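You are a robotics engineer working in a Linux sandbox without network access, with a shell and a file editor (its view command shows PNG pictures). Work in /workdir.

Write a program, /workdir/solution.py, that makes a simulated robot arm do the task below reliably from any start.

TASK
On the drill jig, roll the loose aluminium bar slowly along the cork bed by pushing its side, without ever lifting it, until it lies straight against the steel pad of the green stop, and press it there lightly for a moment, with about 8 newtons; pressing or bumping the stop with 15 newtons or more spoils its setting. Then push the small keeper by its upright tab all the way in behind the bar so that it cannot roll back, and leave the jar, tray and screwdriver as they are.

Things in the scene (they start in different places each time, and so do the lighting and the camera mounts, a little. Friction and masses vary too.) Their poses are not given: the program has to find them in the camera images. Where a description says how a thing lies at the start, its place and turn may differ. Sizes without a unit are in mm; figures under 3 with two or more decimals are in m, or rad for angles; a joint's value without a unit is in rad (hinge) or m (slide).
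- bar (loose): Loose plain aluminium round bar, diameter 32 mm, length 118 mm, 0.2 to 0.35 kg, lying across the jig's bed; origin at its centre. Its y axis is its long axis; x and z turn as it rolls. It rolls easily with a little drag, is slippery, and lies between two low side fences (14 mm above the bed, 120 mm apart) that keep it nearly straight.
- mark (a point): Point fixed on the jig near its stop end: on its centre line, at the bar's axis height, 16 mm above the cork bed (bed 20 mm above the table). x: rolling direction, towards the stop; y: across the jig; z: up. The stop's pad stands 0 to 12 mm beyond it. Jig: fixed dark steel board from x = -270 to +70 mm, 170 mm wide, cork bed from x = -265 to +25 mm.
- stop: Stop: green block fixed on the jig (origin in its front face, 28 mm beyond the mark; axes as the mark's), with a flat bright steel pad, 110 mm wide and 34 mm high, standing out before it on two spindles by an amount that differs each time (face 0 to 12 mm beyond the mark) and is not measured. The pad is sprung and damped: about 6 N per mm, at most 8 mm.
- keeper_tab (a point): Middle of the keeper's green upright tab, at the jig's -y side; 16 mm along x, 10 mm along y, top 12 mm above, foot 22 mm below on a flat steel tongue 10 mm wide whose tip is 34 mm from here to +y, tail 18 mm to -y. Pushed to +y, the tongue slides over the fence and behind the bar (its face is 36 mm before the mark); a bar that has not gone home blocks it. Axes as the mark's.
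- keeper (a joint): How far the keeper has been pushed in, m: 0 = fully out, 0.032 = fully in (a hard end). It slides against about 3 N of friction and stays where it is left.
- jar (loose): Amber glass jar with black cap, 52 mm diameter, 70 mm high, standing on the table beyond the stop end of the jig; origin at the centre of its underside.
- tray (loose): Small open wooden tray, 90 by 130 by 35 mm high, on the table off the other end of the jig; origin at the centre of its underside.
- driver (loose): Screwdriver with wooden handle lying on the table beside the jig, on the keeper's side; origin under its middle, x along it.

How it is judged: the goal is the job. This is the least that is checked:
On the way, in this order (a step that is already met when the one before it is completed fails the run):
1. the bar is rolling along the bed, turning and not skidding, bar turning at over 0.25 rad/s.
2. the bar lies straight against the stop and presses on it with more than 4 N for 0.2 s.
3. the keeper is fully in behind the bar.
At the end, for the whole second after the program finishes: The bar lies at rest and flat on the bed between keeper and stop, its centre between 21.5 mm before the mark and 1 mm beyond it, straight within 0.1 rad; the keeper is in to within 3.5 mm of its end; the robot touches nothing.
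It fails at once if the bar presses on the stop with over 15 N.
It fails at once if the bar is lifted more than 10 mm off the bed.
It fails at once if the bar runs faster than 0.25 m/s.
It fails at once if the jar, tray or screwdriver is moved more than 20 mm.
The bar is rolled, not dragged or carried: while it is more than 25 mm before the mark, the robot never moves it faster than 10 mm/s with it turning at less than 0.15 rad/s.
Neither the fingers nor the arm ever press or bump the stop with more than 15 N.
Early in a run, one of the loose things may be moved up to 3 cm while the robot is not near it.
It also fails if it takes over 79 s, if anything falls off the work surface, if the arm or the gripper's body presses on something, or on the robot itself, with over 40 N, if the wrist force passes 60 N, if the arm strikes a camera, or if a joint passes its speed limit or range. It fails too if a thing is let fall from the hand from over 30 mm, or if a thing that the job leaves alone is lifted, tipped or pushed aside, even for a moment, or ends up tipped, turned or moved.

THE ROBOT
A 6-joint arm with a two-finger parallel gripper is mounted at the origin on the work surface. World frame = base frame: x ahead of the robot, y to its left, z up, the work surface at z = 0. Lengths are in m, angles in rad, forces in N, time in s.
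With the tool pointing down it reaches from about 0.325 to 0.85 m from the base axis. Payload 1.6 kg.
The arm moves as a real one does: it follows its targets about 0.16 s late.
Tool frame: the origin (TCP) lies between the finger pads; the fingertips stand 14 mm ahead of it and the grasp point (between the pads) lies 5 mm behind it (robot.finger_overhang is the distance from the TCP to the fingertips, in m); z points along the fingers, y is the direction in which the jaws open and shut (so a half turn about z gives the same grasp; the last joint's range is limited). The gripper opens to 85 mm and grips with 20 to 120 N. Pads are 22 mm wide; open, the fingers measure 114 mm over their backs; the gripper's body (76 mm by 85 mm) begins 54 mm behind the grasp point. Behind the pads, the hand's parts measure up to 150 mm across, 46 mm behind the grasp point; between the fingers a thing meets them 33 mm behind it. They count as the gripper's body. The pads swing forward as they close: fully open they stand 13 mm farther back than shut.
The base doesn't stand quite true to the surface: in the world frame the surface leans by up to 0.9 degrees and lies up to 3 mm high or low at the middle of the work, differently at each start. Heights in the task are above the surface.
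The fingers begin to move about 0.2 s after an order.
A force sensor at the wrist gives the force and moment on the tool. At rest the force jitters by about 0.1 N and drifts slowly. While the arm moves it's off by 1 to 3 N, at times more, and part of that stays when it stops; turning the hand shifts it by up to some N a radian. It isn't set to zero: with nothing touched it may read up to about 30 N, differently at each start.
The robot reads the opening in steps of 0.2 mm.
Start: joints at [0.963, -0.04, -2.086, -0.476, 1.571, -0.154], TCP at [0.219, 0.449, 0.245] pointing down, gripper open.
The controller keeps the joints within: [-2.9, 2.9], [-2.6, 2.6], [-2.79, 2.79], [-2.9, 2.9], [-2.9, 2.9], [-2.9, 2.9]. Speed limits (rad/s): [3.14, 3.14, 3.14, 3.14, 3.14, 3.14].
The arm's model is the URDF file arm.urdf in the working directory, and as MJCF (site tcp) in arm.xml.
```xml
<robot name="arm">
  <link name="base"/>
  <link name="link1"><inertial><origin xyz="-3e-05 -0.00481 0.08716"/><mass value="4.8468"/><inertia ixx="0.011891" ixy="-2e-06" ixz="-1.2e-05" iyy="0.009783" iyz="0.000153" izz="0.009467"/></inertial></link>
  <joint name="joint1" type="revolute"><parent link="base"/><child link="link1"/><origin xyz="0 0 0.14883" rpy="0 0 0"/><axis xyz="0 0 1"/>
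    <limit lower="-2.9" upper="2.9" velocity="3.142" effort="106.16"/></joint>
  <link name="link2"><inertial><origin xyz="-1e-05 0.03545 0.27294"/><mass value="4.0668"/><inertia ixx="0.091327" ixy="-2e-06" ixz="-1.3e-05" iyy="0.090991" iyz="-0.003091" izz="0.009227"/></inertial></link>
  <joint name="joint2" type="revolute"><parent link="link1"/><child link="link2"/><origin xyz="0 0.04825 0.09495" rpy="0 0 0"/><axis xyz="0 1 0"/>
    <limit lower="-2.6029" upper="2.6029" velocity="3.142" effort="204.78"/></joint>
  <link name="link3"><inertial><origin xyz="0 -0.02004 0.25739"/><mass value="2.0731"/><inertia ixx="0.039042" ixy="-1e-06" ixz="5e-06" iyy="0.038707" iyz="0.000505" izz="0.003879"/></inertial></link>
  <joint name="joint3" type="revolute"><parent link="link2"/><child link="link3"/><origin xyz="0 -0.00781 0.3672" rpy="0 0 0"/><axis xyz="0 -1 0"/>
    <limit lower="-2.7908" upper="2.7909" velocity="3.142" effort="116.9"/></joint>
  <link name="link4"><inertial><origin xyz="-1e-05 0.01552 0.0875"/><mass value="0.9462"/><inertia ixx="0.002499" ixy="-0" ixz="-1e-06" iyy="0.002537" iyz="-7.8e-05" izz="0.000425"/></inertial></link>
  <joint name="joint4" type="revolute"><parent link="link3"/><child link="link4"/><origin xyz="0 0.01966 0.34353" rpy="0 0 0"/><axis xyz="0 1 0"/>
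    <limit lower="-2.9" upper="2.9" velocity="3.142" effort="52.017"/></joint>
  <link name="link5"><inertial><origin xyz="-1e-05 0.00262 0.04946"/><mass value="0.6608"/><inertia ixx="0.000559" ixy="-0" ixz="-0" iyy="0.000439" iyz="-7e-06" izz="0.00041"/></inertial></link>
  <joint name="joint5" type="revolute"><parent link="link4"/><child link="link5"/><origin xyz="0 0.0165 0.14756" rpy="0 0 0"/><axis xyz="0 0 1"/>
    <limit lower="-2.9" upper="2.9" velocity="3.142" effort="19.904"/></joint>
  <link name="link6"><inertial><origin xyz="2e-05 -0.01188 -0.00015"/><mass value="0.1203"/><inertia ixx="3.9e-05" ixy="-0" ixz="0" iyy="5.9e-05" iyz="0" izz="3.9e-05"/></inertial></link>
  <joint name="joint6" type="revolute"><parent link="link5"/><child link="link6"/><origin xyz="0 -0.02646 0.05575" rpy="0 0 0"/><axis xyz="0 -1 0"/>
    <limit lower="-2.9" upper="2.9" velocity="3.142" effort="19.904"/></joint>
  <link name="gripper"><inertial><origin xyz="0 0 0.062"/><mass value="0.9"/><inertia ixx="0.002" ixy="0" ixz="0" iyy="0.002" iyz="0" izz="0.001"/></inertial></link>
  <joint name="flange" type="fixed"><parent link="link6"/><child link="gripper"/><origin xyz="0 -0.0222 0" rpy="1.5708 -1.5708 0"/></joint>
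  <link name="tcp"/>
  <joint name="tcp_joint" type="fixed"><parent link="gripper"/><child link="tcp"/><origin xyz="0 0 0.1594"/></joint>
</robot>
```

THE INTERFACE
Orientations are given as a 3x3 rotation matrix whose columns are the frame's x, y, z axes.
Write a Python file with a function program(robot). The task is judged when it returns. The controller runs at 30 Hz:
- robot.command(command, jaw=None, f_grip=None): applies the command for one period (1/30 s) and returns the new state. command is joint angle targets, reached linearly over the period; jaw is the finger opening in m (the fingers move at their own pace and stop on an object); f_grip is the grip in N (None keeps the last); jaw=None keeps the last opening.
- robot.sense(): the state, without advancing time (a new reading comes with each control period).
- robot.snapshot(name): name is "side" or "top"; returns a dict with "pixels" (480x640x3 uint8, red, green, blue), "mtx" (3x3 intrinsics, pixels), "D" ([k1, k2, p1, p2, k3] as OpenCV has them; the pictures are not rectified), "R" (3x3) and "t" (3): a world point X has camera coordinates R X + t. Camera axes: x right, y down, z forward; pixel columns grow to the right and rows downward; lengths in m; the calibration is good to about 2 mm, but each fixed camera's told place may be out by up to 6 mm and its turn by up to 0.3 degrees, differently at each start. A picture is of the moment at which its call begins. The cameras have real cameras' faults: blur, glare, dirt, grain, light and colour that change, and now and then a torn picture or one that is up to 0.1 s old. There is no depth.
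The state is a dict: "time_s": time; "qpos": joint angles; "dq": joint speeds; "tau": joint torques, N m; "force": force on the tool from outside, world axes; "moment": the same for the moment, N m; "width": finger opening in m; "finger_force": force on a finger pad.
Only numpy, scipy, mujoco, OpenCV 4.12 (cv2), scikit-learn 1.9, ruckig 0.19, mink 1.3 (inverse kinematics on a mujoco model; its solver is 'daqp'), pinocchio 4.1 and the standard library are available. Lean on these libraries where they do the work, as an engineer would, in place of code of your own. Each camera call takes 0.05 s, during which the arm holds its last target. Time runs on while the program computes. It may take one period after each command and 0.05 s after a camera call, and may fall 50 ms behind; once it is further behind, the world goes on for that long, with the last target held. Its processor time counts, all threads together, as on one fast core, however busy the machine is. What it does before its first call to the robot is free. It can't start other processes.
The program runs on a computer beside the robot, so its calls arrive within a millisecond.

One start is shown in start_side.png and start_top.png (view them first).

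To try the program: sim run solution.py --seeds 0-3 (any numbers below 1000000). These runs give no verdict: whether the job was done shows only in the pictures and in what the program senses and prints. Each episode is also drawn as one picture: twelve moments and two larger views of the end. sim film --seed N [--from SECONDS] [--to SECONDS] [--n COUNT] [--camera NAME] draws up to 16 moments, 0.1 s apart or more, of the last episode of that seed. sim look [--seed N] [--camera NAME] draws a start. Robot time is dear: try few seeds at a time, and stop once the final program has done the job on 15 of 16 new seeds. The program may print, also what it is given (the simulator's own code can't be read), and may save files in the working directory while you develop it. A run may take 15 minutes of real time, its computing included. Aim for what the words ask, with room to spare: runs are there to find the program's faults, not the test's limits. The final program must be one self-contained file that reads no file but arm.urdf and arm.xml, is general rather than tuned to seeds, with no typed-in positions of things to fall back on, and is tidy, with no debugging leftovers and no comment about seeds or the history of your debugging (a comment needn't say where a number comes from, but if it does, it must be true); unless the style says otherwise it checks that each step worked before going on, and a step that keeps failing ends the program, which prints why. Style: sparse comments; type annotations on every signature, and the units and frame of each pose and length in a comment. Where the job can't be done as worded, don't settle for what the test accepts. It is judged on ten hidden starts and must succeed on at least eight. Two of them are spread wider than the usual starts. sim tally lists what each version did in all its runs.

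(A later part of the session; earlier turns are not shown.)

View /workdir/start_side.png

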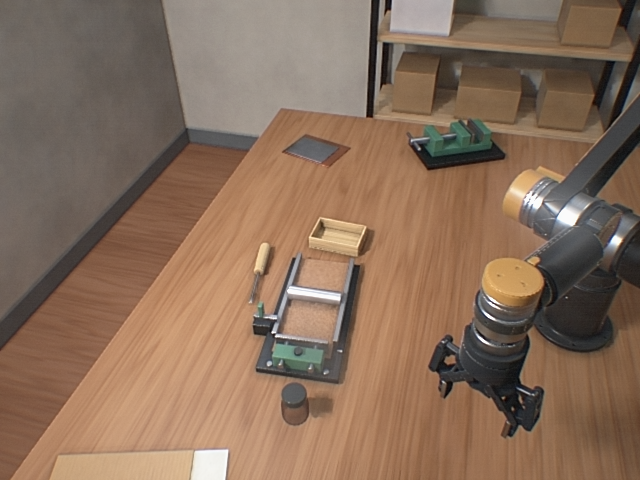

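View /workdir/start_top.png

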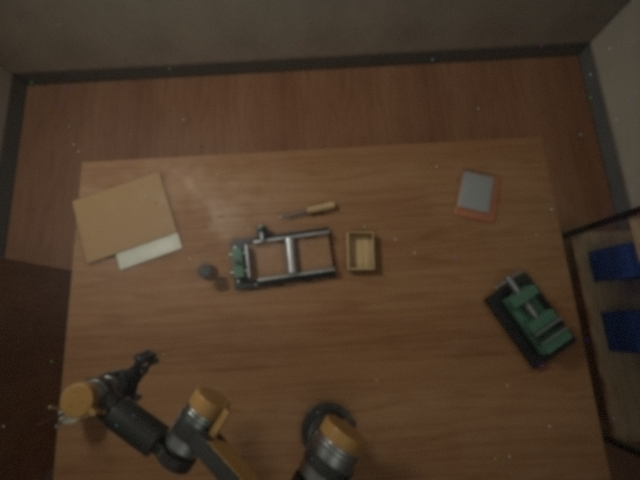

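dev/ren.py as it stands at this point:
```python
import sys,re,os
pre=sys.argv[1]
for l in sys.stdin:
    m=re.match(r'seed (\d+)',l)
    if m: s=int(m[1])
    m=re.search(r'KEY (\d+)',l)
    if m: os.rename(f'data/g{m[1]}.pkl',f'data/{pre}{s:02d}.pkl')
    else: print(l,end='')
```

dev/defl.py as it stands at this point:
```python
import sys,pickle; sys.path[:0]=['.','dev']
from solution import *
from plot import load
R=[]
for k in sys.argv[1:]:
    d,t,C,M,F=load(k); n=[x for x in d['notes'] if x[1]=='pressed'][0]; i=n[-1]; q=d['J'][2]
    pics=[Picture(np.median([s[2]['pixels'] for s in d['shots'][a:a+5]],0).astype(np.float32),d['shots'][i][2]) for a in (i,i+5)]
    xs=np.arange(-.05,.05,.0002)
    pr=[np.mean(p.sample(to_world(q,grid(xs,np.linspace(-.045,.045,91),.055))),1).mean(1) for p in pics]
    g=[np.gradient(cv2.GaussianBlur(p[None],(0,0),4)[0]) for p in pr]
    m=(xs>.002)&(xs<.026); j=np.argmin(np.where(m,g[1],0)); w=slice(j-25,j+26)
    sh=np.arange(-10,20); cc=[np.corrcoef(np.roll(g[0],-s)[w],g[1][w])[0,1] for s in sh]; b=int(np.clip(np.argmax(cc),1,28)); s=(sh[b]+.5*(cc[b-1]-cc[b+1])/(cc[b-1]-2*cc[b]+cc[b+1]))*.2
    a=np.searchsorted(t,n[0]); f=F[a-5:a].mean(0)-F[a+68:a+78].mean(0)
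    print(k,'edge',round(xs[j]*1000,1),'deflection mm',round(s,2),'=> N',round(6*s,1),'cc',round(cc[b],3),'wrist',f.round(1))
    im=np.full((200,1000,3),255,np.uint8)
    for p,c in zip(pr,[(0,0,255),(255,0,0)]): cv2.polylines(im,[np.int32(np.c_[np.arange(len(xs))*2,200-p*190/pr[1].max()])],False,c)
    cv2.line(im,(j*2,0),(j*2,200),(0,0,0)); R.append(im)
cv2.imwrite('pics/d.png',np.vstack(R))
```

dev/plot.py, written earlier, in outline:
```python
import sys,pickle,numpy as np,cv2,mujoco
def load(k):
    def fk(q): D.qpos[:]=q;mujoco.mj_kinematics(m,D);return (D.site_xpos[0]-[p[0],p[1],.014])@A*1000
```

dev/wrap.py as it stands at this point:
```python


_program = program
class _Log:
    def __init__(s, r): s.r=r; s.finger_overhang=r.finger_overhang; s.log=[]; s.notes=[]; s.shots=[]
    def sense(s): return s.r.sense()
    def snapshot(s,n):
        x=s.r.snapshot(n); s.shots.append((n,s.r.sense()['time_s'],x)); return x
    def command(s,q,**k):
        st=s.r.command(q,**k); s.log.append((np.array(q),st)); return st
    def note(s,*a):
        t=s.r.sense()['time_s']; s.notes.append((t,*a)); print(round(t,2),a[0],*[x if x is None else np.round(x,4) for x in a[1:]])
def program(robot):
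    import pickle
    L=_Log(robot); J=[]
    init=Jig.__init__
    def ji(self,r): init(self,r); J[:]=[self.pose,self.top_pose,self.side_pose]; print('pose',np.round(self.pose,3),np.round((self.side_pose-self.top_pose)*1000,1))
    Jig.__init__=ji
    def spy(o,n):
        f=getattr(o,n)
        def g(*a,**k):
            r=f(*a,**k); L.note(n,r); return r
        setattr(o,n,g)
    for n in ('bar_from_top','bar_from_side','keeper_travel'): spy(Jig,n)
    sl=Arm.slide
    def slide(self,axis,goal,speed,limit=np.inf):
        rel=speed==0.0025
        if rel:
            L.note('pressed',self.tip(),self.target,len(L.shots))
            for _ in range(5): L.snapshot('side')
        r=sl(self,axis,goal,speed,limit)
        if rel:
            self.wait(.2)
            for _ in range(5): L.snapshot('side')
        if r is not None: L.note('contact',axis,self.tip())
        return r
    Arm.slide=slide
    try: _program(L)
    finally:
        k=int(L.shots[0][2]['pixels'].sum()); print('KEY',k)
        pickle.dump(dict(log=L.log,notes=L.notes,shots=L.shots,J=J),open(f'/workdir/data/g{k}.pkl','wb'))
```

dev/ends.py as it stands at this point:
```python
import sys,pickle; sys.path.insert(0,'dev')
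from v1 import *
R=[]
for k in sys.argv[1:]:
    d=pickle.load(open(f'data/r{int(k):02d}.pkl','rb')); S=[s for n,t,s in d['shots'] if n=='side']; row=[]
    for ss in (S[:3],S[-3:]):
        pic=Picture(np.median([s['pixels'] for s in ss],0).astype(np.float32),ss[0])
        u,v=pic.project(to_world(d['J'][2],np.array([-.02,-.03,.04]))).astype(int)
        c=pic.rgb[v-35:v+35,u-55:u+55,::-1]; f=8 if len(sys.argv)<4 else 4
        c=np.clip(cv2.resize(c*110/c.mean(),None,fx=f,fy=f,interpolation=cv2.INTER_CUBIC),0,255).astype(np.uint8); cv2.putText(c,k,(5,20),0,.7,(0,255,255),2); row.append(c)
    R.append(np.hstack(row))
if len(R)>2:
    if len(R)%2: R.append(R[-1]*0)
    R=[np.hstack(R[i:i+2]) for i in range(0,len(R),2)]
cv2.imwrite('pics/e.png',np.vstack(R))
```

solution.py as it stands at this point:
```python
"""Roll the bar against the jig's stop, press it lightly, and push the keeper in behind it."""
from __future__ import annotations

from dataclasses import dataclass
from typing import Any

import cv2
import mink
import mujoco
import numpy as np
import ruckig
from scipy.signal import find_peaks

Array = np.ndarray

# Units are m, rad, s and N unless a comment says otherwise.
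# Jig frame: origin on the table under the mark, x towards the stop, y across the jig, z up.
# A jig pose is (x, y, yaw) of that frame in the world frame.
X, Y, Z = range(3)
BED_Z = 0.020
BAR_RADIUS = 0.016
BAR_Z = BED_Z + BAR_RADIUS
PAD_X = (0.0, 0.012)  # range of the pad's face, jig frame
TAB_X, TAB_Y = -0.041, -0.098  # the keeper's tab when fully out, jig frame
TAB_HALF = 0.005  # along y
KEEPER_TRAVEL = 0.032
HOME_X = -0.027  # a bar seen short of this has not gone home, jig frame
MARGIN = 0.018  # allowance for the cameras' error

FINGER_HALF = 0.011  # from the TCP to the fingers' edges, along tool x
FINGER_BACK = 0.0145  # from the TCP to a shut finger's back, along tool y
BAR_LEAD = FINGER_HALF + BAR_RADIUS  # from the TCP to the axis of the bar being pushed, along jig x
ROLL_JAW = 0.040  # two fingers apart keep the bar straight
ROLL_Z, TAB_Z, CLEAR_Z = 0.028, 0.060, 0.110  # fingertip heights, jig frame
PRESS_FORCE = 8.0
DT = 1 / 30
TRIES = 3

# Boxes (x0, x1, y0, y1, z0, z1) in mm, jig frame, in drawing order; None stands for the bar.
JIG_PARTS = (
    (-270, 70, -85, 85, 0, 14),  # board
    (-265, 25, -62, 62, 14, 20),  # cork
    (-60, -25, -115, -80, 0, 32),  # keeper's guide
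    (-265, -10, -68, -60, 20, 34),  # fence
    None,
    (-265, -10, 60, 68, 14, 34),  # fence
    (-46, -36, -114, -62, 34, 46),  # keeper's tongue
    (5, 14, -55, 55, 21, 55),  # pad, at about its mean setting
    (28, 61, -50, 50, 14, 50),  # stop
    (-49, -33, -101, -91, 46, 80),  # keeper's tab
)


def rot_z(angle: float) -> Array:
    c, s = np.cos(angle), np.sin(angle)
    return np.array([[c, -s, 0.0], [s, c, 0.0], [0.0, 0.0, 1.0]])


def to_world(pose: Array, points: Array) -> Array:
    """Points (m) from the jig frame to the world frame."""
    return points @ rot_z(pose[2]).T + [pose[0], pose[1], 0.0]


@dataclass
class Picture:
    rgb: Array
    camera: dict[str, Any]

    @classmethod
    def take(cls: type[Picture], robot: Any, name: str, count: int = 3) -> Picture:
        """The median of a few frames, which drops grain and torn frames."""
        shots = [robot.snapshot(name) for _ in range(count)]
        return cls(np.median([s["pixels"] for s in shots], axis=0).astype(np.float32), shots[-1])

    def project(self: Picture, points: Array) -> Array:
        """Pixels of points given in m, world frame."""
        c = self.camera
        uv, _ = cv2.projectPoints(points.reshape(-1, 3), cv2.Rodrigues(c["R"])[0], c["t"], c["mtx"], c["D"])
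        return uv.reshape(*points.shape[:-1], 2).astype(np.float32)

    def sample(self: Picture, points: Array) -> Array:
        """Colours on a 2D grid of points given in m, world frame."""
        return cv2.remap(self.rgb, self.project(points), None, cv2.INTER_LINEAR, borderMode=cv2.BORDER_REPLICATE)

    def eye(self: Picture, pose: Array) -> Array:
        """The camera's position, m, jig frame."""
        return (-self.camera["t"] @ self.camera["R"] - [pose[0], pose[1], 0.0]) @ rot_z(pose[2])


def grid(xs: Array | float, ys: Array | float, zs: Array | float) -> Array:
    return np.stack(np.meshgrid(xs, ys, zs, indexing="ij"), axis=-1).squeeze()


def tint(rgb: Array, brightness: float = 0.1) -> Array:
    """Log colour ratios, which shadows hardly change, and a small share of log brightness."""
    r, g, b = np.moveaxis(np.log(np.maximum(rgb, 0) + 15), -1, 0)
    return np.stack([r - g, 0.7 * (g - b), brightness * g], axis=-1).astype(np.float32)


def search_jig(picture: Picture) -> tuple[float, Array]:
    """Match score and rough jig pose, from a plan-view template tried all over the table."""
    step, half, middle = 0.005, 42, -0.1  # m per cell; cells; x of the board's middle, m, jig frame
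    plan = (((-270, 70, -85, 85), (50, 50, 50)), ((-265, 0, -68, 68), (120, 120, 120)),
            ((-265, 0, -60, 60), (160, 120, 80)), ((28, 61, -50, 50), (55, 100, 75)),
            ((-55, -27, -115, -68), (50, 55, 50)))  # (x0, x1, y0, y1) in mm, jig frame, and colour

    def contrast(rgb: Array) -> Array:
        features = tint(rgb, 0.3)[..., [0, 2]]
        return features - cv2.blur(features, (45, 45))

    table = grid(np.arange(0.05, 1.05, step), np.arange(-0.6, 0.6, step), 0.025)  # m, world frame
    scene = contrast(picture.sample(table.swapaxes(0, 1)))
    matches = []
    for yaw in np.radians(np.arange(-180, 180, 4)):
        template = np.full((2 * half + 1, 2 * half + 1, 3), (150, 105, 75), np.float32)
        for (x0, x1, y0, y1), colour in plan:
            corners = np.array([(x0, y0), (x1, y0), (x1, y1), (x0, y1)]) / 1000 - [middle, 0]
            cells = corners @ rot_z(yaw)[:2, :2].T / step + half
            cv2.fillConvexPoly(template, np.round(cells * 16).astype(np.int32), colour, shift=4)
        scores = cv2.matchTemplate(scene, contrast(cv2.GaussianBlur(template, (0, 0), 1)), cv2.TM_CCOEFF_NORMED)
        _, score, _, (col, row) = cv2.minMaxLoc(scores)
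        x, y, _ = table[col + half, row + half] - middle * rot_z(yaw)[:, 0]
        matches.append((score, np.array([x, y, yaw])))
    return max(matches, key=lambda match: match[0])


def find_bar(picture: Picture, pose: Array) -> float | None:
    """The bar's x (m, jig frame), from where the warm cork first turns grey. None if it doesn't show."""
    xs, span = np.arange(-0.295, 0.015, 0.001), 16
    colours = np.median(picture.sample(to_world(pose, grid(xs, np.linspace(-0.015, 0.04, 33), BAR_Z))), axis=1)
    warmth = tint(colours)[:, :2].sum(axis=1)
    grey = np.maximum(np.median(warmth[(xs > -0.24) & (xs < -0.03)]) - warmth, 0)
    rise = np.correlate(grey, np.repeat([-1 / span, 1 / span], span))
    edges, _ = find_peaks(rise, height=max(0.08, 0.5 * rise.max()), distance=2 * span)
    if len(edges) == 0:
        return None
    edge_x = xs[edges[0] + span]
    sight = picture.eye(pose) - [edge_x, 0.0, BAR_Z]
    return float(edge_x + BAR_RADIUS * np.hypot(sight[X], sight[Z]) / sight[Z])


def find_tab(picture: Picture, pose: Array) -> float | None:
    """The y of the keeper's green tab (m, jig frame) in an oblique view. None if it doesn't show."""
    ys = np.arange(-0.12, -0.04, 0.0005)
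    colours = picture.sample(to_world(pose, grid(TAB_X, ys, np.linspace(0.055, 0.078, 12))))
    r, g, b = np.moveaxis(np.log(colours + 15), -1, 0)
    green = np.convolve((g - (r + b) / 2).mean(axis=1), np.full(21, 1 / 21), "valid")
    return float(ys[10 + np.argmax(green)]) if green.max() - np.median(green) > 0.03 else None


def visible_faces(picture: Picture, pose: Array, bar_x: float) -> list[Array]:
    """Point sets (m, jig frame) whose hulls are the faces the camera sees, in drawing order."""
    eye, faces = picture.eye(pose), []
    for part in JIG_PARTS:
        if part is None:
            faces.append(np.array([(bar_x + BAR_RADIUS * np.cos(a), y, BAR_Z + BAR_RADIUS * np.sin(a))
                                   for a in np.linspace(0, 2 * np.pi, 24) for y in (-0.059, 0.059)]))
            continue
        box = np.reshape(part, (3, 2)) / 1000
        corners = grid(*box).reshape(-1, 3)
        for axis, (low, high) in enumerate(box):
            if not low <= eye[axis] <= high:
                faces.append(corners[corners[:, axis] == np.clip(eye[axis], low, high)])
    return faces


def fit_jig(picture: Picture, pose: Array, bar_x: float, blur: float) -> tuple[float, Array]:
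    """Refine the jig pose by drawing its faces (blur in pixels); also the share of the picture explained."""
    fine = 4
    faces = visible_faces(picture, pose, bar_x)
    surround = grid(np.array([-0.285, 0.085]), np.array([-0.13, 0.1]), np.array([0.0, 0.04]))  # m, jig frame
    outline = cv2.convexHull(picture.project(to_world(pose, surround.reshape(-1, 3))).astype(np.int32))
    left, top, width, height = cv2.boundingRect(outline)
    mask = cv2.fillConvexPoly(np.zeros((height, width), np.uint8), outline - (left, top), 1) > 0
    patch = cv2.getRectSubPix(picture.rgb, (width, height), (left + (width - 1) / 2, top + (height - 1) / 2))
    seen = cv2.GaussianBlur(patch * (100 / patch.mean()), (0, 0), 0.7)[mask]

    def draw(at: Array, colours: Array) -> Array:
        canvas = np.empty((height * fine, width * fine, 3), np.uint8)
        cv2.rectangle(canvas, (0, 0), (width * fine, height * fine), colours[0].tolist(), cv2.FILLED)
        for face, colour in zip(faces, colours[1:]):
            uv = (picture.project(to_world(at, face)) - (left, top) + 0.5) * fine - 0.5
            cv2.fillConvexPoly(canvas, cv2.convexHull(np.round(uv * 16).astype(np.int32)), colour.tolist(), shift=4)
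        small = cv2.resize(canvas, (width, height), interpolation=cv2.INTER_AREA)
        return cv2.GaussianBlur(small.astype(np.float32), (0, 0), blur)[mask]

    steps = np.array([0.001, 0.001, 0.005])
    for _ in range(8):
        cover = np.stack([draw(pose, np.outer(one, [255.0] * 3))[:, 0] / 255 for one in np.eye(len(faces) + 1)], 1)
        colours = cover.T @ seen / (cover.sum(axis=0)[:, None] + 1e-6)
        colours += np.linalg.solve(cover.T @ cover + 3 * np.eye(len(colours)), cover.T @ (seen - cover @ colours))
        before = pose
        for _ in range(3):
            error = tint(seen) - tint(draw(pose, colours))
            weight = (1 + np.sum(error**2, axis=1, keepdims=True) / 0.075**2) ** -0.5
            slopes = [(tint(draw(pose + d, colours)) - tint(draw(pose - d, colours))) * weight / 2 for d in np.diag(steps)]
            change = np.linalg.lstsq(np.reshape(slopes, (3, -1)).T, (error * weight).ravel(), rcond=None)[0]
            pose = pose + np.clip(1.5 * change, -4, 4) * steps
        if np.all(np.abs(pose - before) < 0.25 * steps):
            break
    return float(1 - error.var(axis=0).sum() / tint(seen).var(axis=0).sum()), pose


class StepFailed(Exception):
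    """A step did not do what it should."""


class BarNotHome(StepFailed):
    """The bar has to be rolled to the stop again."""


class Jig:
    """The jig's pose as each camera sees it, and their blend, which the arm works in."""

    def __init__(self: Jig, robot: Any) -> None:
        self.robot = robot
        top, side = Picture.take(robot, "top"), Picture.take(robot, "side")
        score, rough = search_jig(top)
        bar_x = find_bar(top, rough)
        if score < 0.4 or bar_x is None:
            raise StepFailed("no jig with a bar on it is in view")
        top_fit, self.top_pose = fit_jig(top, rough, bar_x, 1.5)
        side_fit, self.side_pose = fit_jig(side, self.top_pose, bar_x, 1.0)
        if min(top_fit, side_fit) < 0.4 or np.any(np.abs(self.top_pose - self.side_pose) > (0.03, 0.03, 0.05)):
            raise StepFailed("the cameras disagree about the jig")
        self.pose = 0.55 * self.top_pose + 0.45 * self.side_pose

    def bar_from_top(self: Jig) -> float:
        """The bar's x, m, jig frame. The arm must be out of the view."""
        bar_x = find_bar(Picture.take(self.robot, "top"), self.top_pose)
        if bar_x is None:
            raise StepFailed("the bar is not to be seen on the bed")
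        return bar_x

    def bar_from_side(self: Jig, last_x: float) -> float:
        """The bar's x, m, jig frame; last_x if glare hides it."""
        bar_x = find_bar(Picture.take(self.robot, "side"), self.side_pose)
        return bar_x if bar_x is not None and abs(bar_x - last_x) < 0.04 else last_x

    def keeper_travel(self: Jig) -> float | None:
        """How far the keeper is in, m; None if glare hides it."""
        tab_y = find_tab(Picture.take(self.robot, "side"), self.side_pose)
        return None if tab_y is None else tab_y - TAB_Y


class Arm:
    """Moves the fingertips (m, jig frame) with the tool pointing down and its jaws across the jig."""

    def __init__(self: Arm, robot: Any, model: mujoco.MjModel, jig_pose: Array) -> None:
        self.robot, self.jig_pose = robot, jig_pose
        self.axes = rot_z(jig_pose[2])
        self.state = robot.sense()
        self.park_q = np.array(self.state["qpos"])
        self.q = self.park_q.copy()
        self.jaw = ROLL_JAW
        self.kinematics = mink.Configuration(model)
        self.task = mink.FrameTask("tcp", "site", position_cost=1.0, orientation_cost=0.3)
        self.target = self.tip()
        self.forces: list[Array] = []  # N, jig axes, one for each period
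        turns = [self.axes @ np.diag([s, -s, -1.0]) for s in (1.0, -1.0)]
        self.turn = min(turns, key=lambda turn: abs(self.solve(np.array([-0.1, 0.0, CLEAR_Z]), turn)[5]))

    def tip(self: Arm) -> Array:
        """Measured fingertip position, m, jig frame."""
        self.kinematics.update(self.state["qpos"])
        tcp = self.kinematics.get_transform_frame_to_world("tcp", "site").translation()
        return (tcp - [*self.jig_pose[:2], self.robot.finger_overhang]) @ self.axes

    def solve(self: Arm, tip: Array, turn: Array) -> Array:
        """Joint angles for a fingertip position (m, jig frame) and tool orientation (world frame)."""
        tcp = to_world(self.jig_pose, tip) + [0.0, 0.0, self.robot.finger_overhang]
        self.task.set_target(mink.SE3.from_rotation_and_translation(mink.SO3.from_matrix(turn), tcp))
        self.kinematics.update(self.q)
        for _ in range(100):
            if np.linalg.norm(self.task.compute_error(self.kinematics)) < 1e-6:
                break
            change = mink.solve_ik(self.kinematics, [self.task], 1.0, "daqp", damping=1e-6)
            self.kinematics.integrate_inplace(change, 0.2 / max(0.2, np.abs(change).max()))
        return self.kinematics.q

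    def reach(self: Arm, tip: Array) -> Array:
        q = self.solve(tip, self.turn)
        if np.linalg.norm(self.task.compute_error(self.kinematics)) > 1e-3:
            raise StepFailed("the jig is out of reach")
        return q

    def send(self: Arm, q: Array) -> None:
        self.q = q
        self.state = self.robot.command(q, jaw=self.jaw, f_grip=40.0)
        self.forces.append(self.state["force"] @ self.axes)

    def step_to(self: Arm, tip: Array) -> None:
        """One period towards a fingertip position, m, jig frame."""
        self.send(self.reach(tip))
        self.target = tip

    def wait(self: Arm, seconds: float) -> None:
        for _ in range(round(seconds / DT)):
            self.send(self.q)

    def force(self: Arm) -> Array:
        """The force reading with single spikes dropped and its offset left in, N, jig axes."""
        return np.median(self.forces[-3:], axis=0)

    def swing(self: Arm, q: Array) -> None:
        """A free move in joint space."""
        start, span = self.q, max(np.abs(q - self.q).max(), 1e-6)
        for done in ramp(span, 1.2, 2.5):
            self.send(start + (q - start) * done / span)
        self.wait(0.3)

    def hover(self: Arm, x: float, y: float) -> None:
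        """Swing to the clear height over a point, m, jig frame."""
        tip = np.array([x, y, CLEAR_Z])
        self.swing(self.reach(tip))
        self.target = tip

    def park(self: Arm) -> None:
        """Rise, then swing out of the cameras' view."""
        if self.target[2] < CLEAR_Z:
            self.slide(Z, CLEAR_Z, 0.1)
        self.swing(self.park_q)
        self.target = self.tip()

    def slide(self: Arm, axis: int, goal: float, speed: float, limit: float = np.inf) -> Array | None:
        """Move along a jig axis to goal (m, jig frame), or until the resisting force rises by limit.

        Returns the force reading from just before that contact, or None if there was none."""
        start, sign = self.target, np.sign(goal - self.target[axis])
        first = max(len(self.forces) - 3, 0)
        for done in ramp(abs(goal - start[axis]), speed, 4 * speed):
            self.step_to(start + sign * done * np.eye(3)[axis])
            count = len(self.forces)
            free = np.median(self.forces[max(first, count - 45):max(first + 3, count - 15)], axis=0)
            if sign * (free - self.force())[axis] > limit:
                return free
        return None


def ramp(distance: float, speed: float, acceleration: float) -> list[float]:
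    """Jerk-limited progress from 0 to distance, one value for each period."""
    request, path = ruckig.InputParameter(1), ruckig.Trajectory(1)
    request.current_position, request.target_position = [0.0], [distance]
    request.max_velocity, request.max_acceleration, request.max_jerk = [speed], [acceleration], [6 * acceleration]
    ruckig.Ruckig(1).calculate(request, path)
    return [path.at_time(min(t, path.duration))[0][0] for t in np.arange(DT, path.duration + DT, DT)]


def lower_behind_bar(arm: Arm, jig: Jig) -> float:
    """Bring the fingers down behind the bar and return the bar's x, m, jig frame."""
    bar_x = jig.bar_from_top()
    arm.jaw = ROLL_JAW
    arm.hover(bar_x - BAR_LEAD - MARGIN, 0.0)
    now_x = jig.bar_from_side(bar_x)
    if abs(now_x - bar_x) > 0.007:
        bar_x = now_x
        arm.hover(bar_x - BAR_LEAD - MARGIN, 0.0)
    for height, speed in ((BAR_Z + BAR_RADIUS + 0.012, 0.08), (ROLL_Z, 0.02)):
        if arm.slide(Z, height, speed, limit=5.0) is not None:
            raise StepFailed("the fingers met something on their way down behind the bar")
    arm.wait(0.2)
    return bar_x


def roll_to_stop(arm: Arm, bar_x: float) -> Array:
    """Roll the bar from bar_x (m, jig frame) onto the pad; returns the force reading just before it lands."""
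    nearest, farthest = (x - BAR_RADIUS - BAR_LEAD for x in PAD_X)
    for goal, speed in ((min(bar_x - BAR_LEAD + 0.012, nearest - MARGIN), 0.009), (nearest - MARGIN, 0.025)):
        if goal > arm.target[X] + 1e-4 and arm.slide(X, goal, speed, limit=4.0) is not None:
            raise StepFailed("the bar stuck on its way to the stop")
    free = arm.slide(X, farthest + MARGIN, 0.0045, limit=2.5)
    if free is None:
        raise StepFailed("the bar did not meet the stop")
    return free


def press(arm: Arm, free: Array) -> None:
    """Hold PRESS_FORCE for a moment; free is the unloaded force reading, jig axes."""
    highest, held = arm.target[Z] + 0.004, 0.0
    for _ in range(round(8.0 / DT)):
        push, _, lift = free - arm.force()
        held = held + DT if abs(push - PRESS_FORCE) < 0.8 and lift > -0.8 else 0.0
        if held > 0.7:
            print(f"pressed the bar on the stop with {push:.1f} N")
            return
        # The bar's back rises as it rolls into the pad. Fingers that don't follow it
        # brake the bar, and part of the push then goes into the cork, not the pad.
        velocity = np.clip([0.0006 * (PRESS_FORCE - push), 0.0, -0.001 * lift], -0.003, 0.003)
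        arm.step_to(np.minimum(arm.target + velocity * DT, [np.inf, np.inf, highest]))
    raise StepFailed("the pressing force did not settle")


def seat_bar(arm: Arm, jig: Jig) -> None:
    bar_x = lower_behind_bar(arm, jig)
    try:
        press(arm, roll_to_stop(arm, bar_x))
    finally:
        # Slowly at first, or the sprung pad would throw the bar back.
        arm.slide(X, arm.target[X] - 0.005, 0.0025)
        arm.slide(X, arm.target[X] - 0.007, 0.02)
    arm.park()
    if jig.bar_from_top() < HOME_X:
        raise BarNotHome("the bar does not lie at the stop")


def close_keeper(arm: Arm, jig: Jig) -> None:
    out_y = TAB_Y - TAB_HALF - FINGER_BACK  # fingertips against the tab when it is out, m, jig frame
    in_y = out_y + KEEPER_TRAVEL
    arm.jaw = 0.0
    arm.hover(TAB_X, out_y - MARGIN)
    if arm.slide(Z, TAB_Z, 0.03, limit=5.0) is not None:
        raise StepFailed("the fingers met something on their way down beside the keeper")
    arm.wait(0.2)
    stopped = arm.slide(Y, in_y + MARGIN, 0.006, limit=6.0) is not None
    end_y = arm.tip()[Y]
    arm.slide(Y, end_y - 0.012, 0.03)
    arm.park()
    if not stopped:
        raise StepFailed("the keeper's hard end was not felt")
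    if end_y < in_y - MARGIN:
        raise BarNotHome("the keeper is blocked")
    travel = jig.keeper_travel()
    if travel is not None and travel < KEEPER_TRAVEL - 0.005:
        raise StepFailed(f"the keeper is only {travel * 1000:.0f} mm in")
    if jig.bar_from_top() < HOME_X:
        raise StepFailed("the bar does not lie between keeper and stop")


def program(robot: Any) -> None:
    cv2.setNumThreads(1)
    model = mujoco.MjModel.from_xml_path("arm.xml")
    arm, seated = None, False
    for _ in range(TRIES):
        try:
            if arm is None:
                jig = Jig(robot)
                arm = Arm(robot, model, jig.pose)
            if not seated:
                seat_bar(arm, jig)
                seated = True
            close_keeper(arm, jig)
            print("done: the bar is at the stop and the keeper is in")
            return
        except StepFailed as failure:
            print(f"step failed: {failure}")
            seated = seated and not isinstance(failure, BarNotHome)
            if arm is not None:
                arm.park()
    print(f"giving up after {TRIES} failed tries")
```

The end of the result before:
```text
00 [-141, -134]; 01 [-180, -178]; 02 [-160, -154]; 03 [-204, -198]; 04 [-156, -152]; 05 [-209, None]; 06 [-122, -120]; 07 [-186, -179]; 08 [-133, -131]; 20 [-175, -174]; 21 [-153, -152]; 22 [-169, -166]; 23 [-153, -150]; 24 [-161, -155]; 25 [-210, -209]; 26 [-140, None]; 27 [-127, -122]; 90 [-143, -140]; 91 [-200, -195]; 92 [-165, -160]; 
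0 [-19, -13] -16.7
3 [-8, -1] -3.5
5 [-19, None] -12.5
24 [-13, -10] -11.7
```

```bash
cd /workdir; python - <<'E'
s=open('solution.py').read()
def rep(a,b):
    global s
    assert a in s,a
    s=s.replace(a,b)
a=s.index("class Jig:"); b=s.index("    def keeper_travel")
s=s[:a]+'''class Jig:
    """The jig's pose as each camera sees it, and their blend, which the arm works in."""

    def __init__(self: Jig, robot: Any) -> None:
        self.robot = robot
        top, side = Picture.take(robot, "top"), Picture.take(robot, "side")
        score, rough = max(search_jig(top), search_jig(side), key=lambda match: match[0])
        if score < 0.4:
            raise StepFailed("the jig is not to be seen")
        bar_x = blend(find_bar(top, rough), find_bar(side, rough))
        top_fit, self.top_pose = fit_jig(top, rough, bar_x, 1.5)
        side_fit, self.side_pose = fit_jig(side, self.top_pose, bar_x, 1.0)
        if min(top_fit, side_fit) < 0.4 or np.any(np.abs(self.top_pose - self.side_pose) > (0.035, 0.035, 0.05)):
            raise StepFailed("the cameras disagree about the jig")
        self.pose = 0.55 * self.top_pose + 0.45 * self.side_pose

    def bar_from_side(self: Jig) -> float | None:
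        """The bar's x, m, jig frame; None if glare hides it. The hand may hover behind the bar."""
        return find_bar(Picture.take(self.robot, "side"), self.side_pose)

    def bar_x(self: Jig) -> float:
        """The bar's x, m, jig frame, from both cameras. The arm must be parked."""
        return blend(find_bar(Picture.take(self.robot, "top"), self.top_pose), self.bar_from_side())

'''+s[b:]
rep('''class Jig:''','''def blend(*sightings: float | None) -> float:
    """The mean of the cameras' sightings of the bar's x, m, jig frame."""
    seen = [x for x in sightings if x is not None]
    if not seen:
        raise StepFailed("the bar is not to be seen on the bed")
    return float(np.mean(seen)) if np.ptp(seen) < 0.03 else seen[0]


class Jig:''')
rep('''def blend(*sightings: float | None) -> float:
    """The mean of the cameras' sightings of the bar's x, m, jig frame."""
    seen = [x for x in sightings if''','''def blend(top_x: float | None, side_x: float | None) -> float:
    """The mean of the sightings of the bar's x (m, jig frame); the top one if they conflict."""
    seen = [x for x in (top_x, side_x) if''')
rep("jig.bar_from_top()","jig.bar_x()")
rep('''    arm.hover(bar_x - BAR_LEAD - MARGIN, 0.0)
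    now_x = jig.bar_from_side(bar_x)
    if abs(now_x - bar_x) > 0.007:
        bar_x = now_x
        arm.hover(bar_x - BAR_LEAD - MARGIN, 0.0)
''','''    arm.hover(behind(bar_x), 0.0)
    now_x = jig.bar_from_side()
    if now_x is not None and 0.006 < abs(now_x - bar_x) < 0.045:
        print("the bar has been moved")
        bar_x = now_x
        arm.hover(behind(bar_x), 0.0)
''')
rep('''def lower_behind_bar''','''def behind(bar_x: float) -> float:
    """Where to lower the fingers for a bar at bar_x (m, jig frame); closer near the bed's end, to spare the tray."""
    touching = bar_x - BAR_LEAD
    return float(np.clip(BED_END_X, touching - MARGIN, touching - MARGIN / 2))


def lower_behind_bar''')
rep("BED_Z = 0.020\n","BED_Z, BED_END_X = 0.020, -0.265  # jig frame\n")
rep("BAR_Z = BED_Z + BAR_RADIUS\n","BAR_Z = BED_Z + BAR_RADIUS  # the bar's axis, jig frame\n")
rep("lift > -0.8","lift > -1.0")
rep("np.clip([0.0006 * (PRESS_FORCE - push), 0.0, -0.001 * lift], -0.003, 0.003)","np.clip([0.0006 * (PRESS_FORCE - push), 0.0, -0.001 * lift], [-0.003, 0, 0], [0.003, 0, 0.0015])")
rep("arm.step_to(np.minimum","arm.step_to(np.minimum")
rep('''    stopped = arm.slide(Y, in_y + MARGIN, 0.006, limit=6.0) is not None
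    end_y = arm.tip()[Y]
''','''    stopped = (arm.slide(Y, in_y - 0.012, 0.01, limit=7.0) is not None
               or arm.slide(Y, in_y + MARGIN, 0.0035, limit=5.5) is not None)
    end_y = arm.tip()[Y]
    arm.step_to(np.array([TAB_X, end_y - 0.001, TAB_Z]))
''')
rep("for _ in range(8):\n        cover","for _ in range(12):\n        cover")
open('solution.py','w').write(s)
w=open('dev/wrap.py').read().replace("'bar_from_top'","'bar_x'"); open('dev/wrap.py','w').write(w)
E
sed -i 's/from v1 import/sys.path.insert(0,".");from solution import/' dev/ends.py
cat solution.py dev/wrap.py > dev/t.py; sim run dev/t.py --seeds 30-35 | python dev/ren.py r | grep -v drawn; python dev/plot.py 30 31 32 33 ; python dev/defl.py 30 31 32 33 34 35; python dev/ends.py 30 31 32 33 34 35
```

View /workdir/pics/plot.png

View /workdir/pics/e.png

```text
seed 30: ran (49.87 s, 1.47 s of it while the program computed)
  peaks (forces smoothed over 0.04 s; joint_speed as a share of its limit): {'wrist_N': 14.88, 'joint_speed': 0.39}
  printed:
    pose [ 0.476 -0.013  1.636] [11.  -2.4 -3. ]
    2.01 bar_from_side -0.1391
    2.01 bar_x -0.14
    4.36 bar_from_side -0.1382
    22.09 contact 0 [-0.0344 -0.0001  0.0282]
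    pressed the bar on the stop with 7.7 N
    23.93 pressed [-0.0333 -0.0001  0.0283] [-0.0318  0.      0.0281] 15
    31.52 bar_from_side -0.0062
    31.52 bar_x -0.0081
    44.12 contact 1 [-0.0409 -0.0856  0.0602]
    48.21 keeper_travel 0.03
    48.51 bar_from_side -0.0062
    48.51 bar_x -0.0081
    done: the bar is at the stop and the keeper is in
seed 31: ran (53.4 s, 2.1 s of it while the program computed)
  peaks (forces smoothed over 0.04 s; joint_speed as a share of its limit): {'wrist_N': 14.44, 'joint_speed': 0.38}
  printed:
    pose [0.597 0.14  1.548] [-12.5  -9.5   2.1]
    2.63 bar_from_side None
    2.63 bar_x -0.153
    5.02 bar_from_side None
    22.62 contact 0 [-0.0375 -0.0001  0.0281]
    pressed the bar on the stop with 7.8 N
    25.42 pressed [-0.0363  0.0001  0.0282] [-0.034   0.      0.0302] 15
    33.32 bar_from_side None
    33.32 bar_x -0.0129
    47.38 contact 1 [-0.0411 -0.0813  0.0602]
    51.73 keeper_travel 0.0315
    52.03 bar_from_side None
    52.03 bar_x -0.0139
    done: the bar is at the stop and the keeper is in
seed 32: ran (50.53 s, 2.07 s of it while the program computed)
  peaks (forces smoothed over 0.04 s; joint_speed as a share of its limit): {'wrist_N': 13.28, 'joint_speed': 0.38}
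  printed:
    pose [0.581 0.22  1.443] [  2.2 -11.6   1.1]
    2.58 bar_from_side -0.1477
    2.58 bar_x -0.1528
    4.86 bar_from_side -0.1467
    the bar has been moved
    22.16 contact 0 [-0.0404 -0.0001  0.028 ]
    pressed the bar on the stop with 7.6 N
    25.26 pressed [-0.0393  0.0001  0.0281] [-0.037   0.      0.0305] 15
    32.62 bar_from_side -0.0045
    32.62 bar_x -0.0106
    44.99 contact 1 [-0.0411 -0.0856  0.0602]
    48.84 keeper_travel 0.03
    49.14 bar_from_side -0.0035
    49.14 bar_x -0.0101
    done: the bar is at the stop and the keeper is in
seed 33: ran (48.83 s, 1.83 s of it while the program computed)
  peaks (forces smoothed over 0.04 s; joint_speed as a share of its limit): {'wrist_N': 11.45, 'joint_speed': 0.39}
  printed:
    pose [0.471 0.04  1.396] [-4.4  4.4  1.3]
    2.35 bar_from_side -0.1554
    2.35 bar_x -0.1557
    4.7 bar_from_side -0.1544
    21.2 contact 0 [-0.0429 -0.0001  0.028 ]
    pressed the bar on the stop with 7.9 N
    23.2 pressed [-0.0418  0.0001  0.0281] [-0.0403  0.      0.0294] 15
    31.07 bar_from_side -0.0124
    31.07 bar_x -0.0132
    42.83 contact 1 [-0.041  -0.0892  0.0601]
    47.15 keeper_travel 0.0295
    47.45 bar_from_side -0.0124
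    47.45 bar_x -0.0132
    done: the bar is at the stop and the keeper is in
seed 34: ran (50.33 s, 1.4 s of it while the program computed)
  peaks (forces smoothed over 0.04 s; joint_speed as a share of its limit): {'wrist_N': 12.12, 'joint_speed': 0.38}
  printed:
    pose [0.416 0.2   1.674] [-1.9  4.8 -4.6]
    1.94 bar_from_side -0.1646
    1.94 bar_x -0.1653
    4.26 bar_from_side -0.1636
    22.36 contact 0 [-0.0374 -0.0001  0.028 ]
    pressed the bar on the stop with 7.7 N
    24.49 pressed [-0.0364  0.0001  0.0281] [-0.0348  0.      0.0294] 15
    32.42 bar_from_side -0.0116
    32.42 bar_x -0.0117
    44.29 contact 1 [-0.0412 -0.0892  0.0602]
    48.67 keeper_travel 0.028
    48.98 bar_from_side -0.0116
    48.98 bar_x -0.0117
    done: the bar is at the stop and the keeper is in
seed 35: ran (49.78 s, 1.51 s of it while the program computed)
  peaks (forces smoothed over 0.04 s; joint_speed as a share of its limit): {'wrist_N': 12.4, 'joint_speed': 0.38}
  printed:
    pose [0.56  0.022 1.885] [-5.4  5.7 -5.6]
    2.04 bar_from_side -0.1975
    2.04 bar_x -0.1996
    4.33 bar_from_side -0.1965
    22.66 contact 0 [-0.0426 -0.      0.0282]
    pressed the bar on the stop with 7.7 N
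    24.56 pressed [-0.0414  0.0001  0.0284] [-0.0397  0.      0.028 ] 15
    32.06 bar_from_side -0.0112
    32.06 bar_x -0.0121
    44.12 contact 1 [-0.041  -0.087   0.0601]
    48.11 keeper_travel 0.0275
    48.41 bar_from_side -0.0122
    48.41 bar_x -0.0126
    done: the bar is at the stop and the keeper is in
6 run
30 edge 17.8 deflection mm 1.4 => N 8.4 cc 0.999 wrist [-8.5 -0.9 -0.9]
31 edge 17.2 deflection mm 1.5 => N 9.0 cc 0.997 wrist [-8.  -1.9  0.1]
32 edge 19.4 deflection mm 1.38 => N 8.3 cc 0.997 wrist [-7.8 -1.3 -0.9]
33 edge 12.4 deflection mm 1.08 => N 6.5 cc 0.999 wrist [-8.  -1.5  0.1]
34 edge 6.2 deflection mm 1.22 => N 7.3 cc 1.0 wrist [-8.3 -2.  -0.3]
35 edge 11.8 deflection mm 2.78 => N 16.7 cc 0.942 wrist [-8.5 -1.7 -1.5]
```

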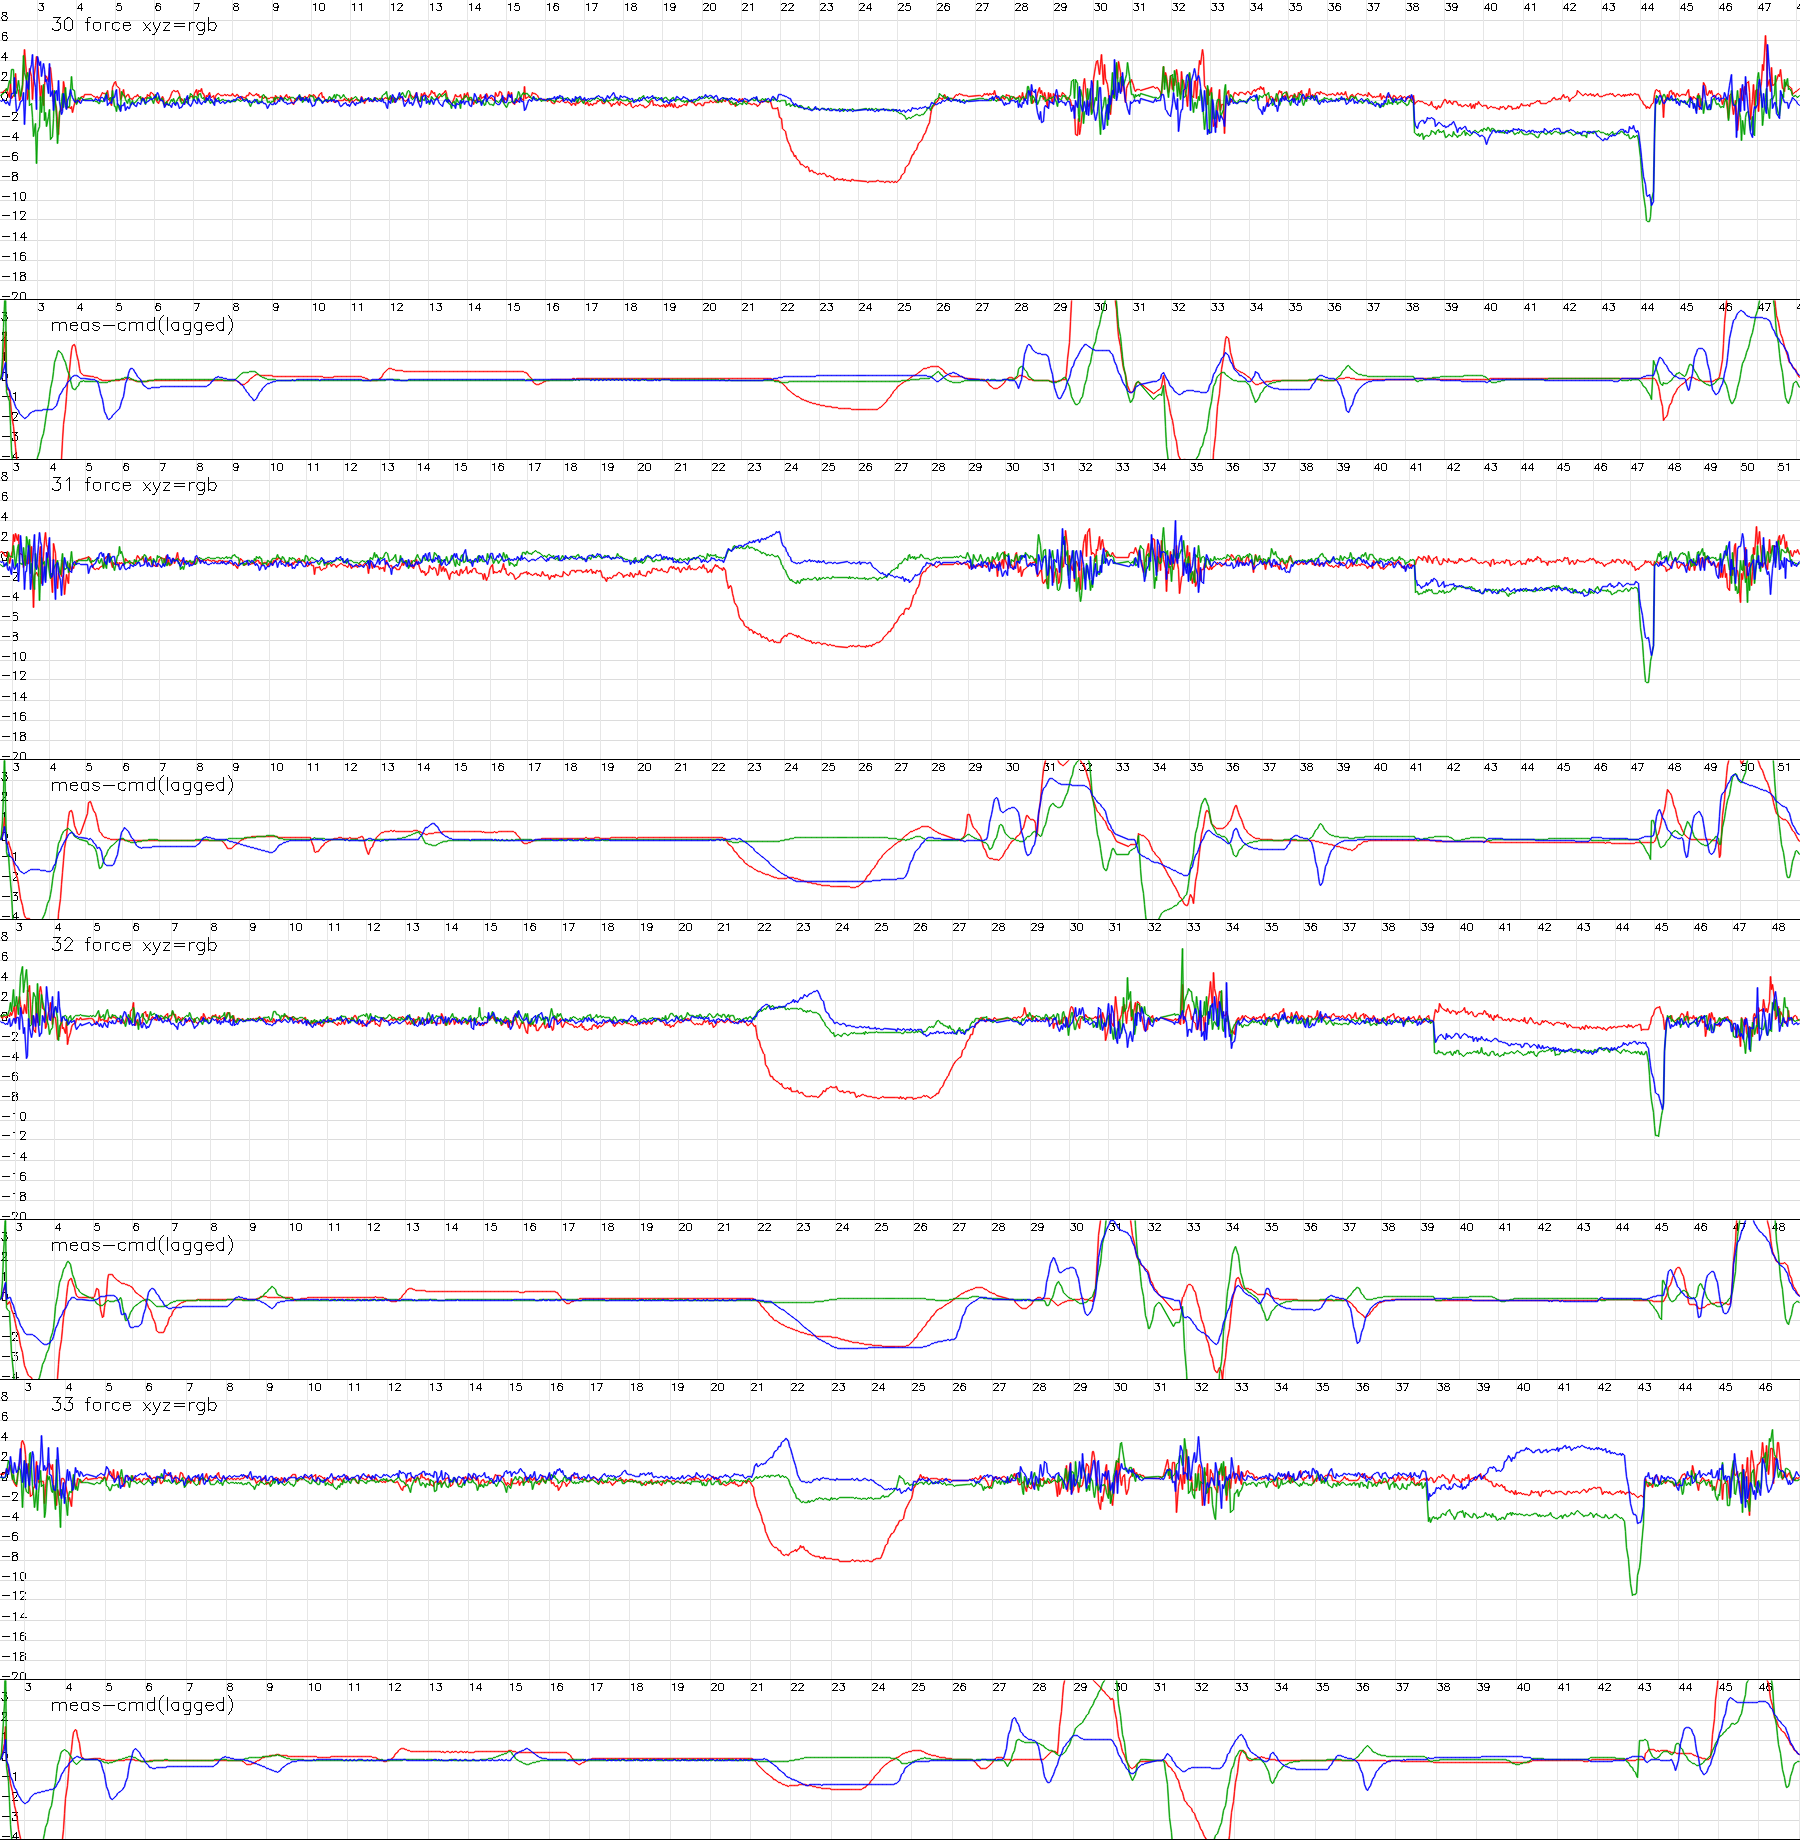

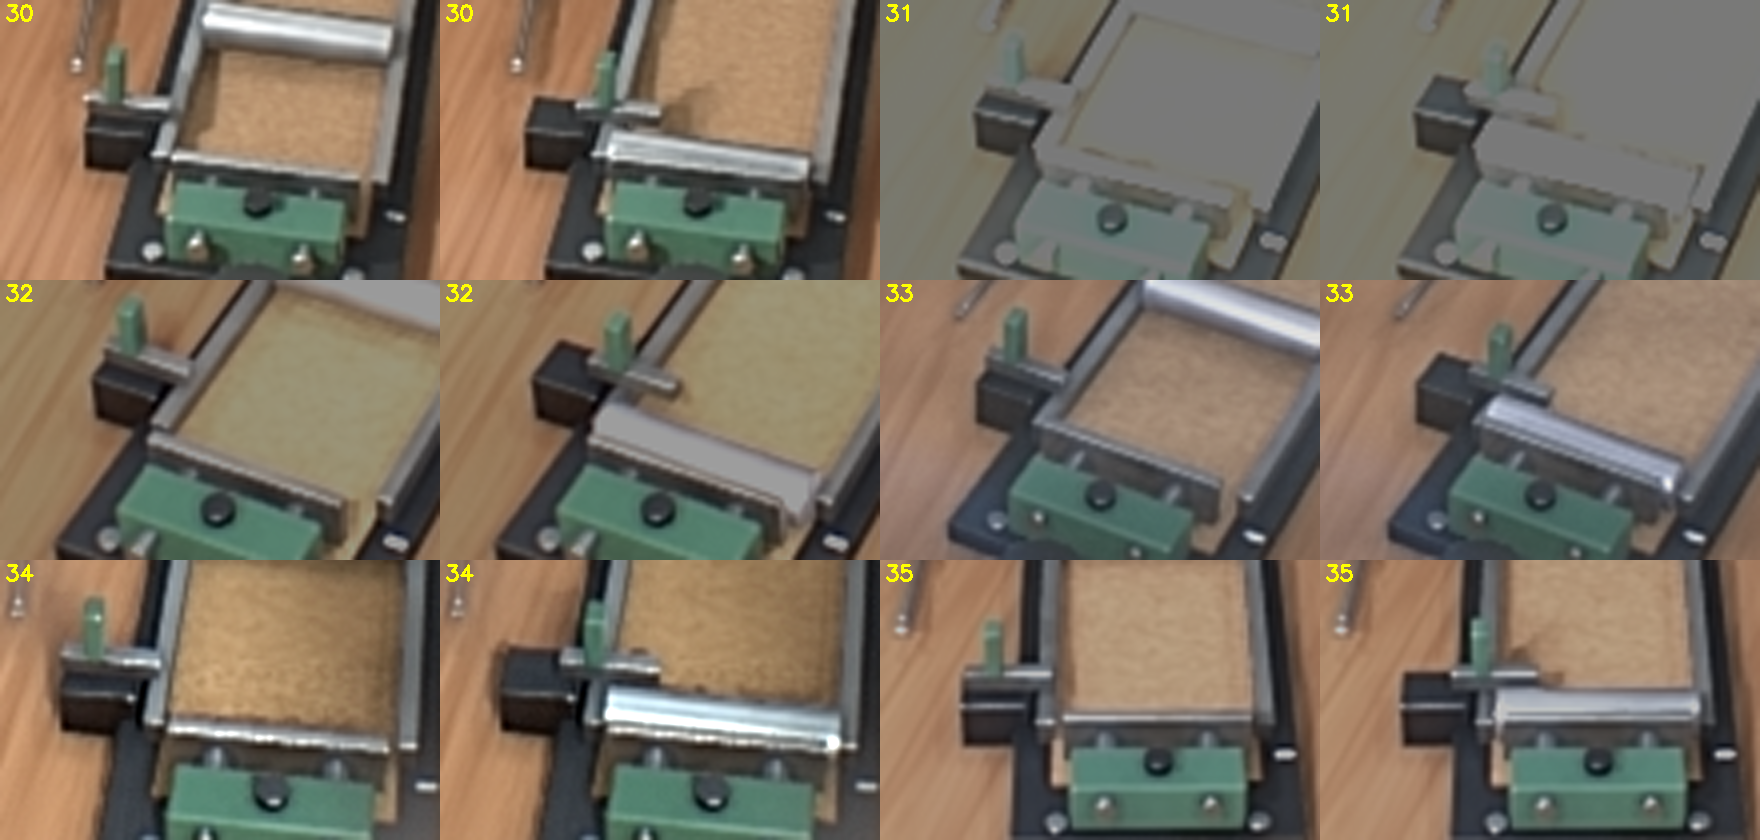

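```bash
cd /workdir; cat > dev/keep.py <<'E'
import sys,pickle; sys.path[:0]=['.','dev']
import solution as S_
from solution import *
from plot import load
for k in sys.argv[1:]:
    d,t,C,M,F=load(k); q=d['J'][2]; S=[s for n,_,s in d['shots'] if n=='side']
    pics=[Picture(np.median([s['pixels'] for s in ss],0).astype(np.float32),ss[0]) for ss in (S[:3],S[-3:])]
    e=pics[0].eye(q)
    I=np.where((abs(C[:,2]-60)<.01)&(C[:,1]<-60))[0]; f=F[I,1]-np.median(F[I[:25],1]); a=I[np.argmax(f<-2)]; b=I[np.argmax(f<-5.5)]
    o=[]
    for x in (-.041,-.046):
        S_.TAB_X=x; o+=[round(find_tab(p,q)*1000,1) for p in pics]
    J=np.where(C[:,2]<33)[0]; j=J[np.argmax(M[J,0])]; base=np.median(F[J[-10:],0]); j0=j
    while F[j0,0]-base<-1.2: j0-=1
    print(k,'slope',round((e[1]+.068)/e[0],2),'tab',o,'felt travel',round(M[b,1]-M[a,1],1),'| finger travel under load',round(M[j,0]-M[j0,0],2),'peak',round((base-F[J,0]).max(),1))
E
python dev/keep.py 0 1 3 5 24 30 31 32 33 34 35 | sort -k3 -n
python - <<'E'
import sys,pickle; sys.path[:0]=['.','dev']
from solution import *
d=pickle.load(open('data/r35.pkl','rb')); p=Picture(None,d['shots'][15][2])
print(p.project(to_world(d['J'][2],np.array([[.0118,-.045,.055],[.0118,.045,.055],[.0146,.045,.055]]))))
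E
```

```text
1 slope -0.09 tab [-96.5, -69.0, -96.0, -68.0] felt travel 27.6 | finger travel under load 1.58 peak 8.1
30 slope 0.19 tab [-99.5, -68.0, -100.5, -68.5] felt travel 31.2 | finger travel under load 1.68 peak 8.6
3 slope 0.37 tab [-97.5, -65.0, -99.0, -66.5] felt travel 32.1 | finger travel under load 1.54 peak 8.3
24 slope 0.46 tab [-94.5, -66.5, -96.5, -68.0] felt travel 28.3 | finger travel under load 1.84 peak 8.7
5 slope 0.79 tab [-97.5, -68.0, -100.5, -69.5] felt travel 28.8 | finger travel under load 1.7 peak 8.2
0 slope 0.87 tab [-96.5, -64.5, -100.0, -68.0] felt travel 31.9 | finger travel under load 1.89 peak 9.5
[[297.33884 270.64505]
 [336.47754 270.5217 ]
 [336.5338  271.35483]]
Traceback (most recent call last):
  File "/workdir/dev/keep.py", line 12, in <module>
    S_.TAB_X=x; o+=[round(find_tab(p,q)*1000,1) for p in pics]
                          ~~~~~~~~~~~~~^~~~~
TypeError: unsupported operand type(s) for *: 'NoneType' and 'int'
```

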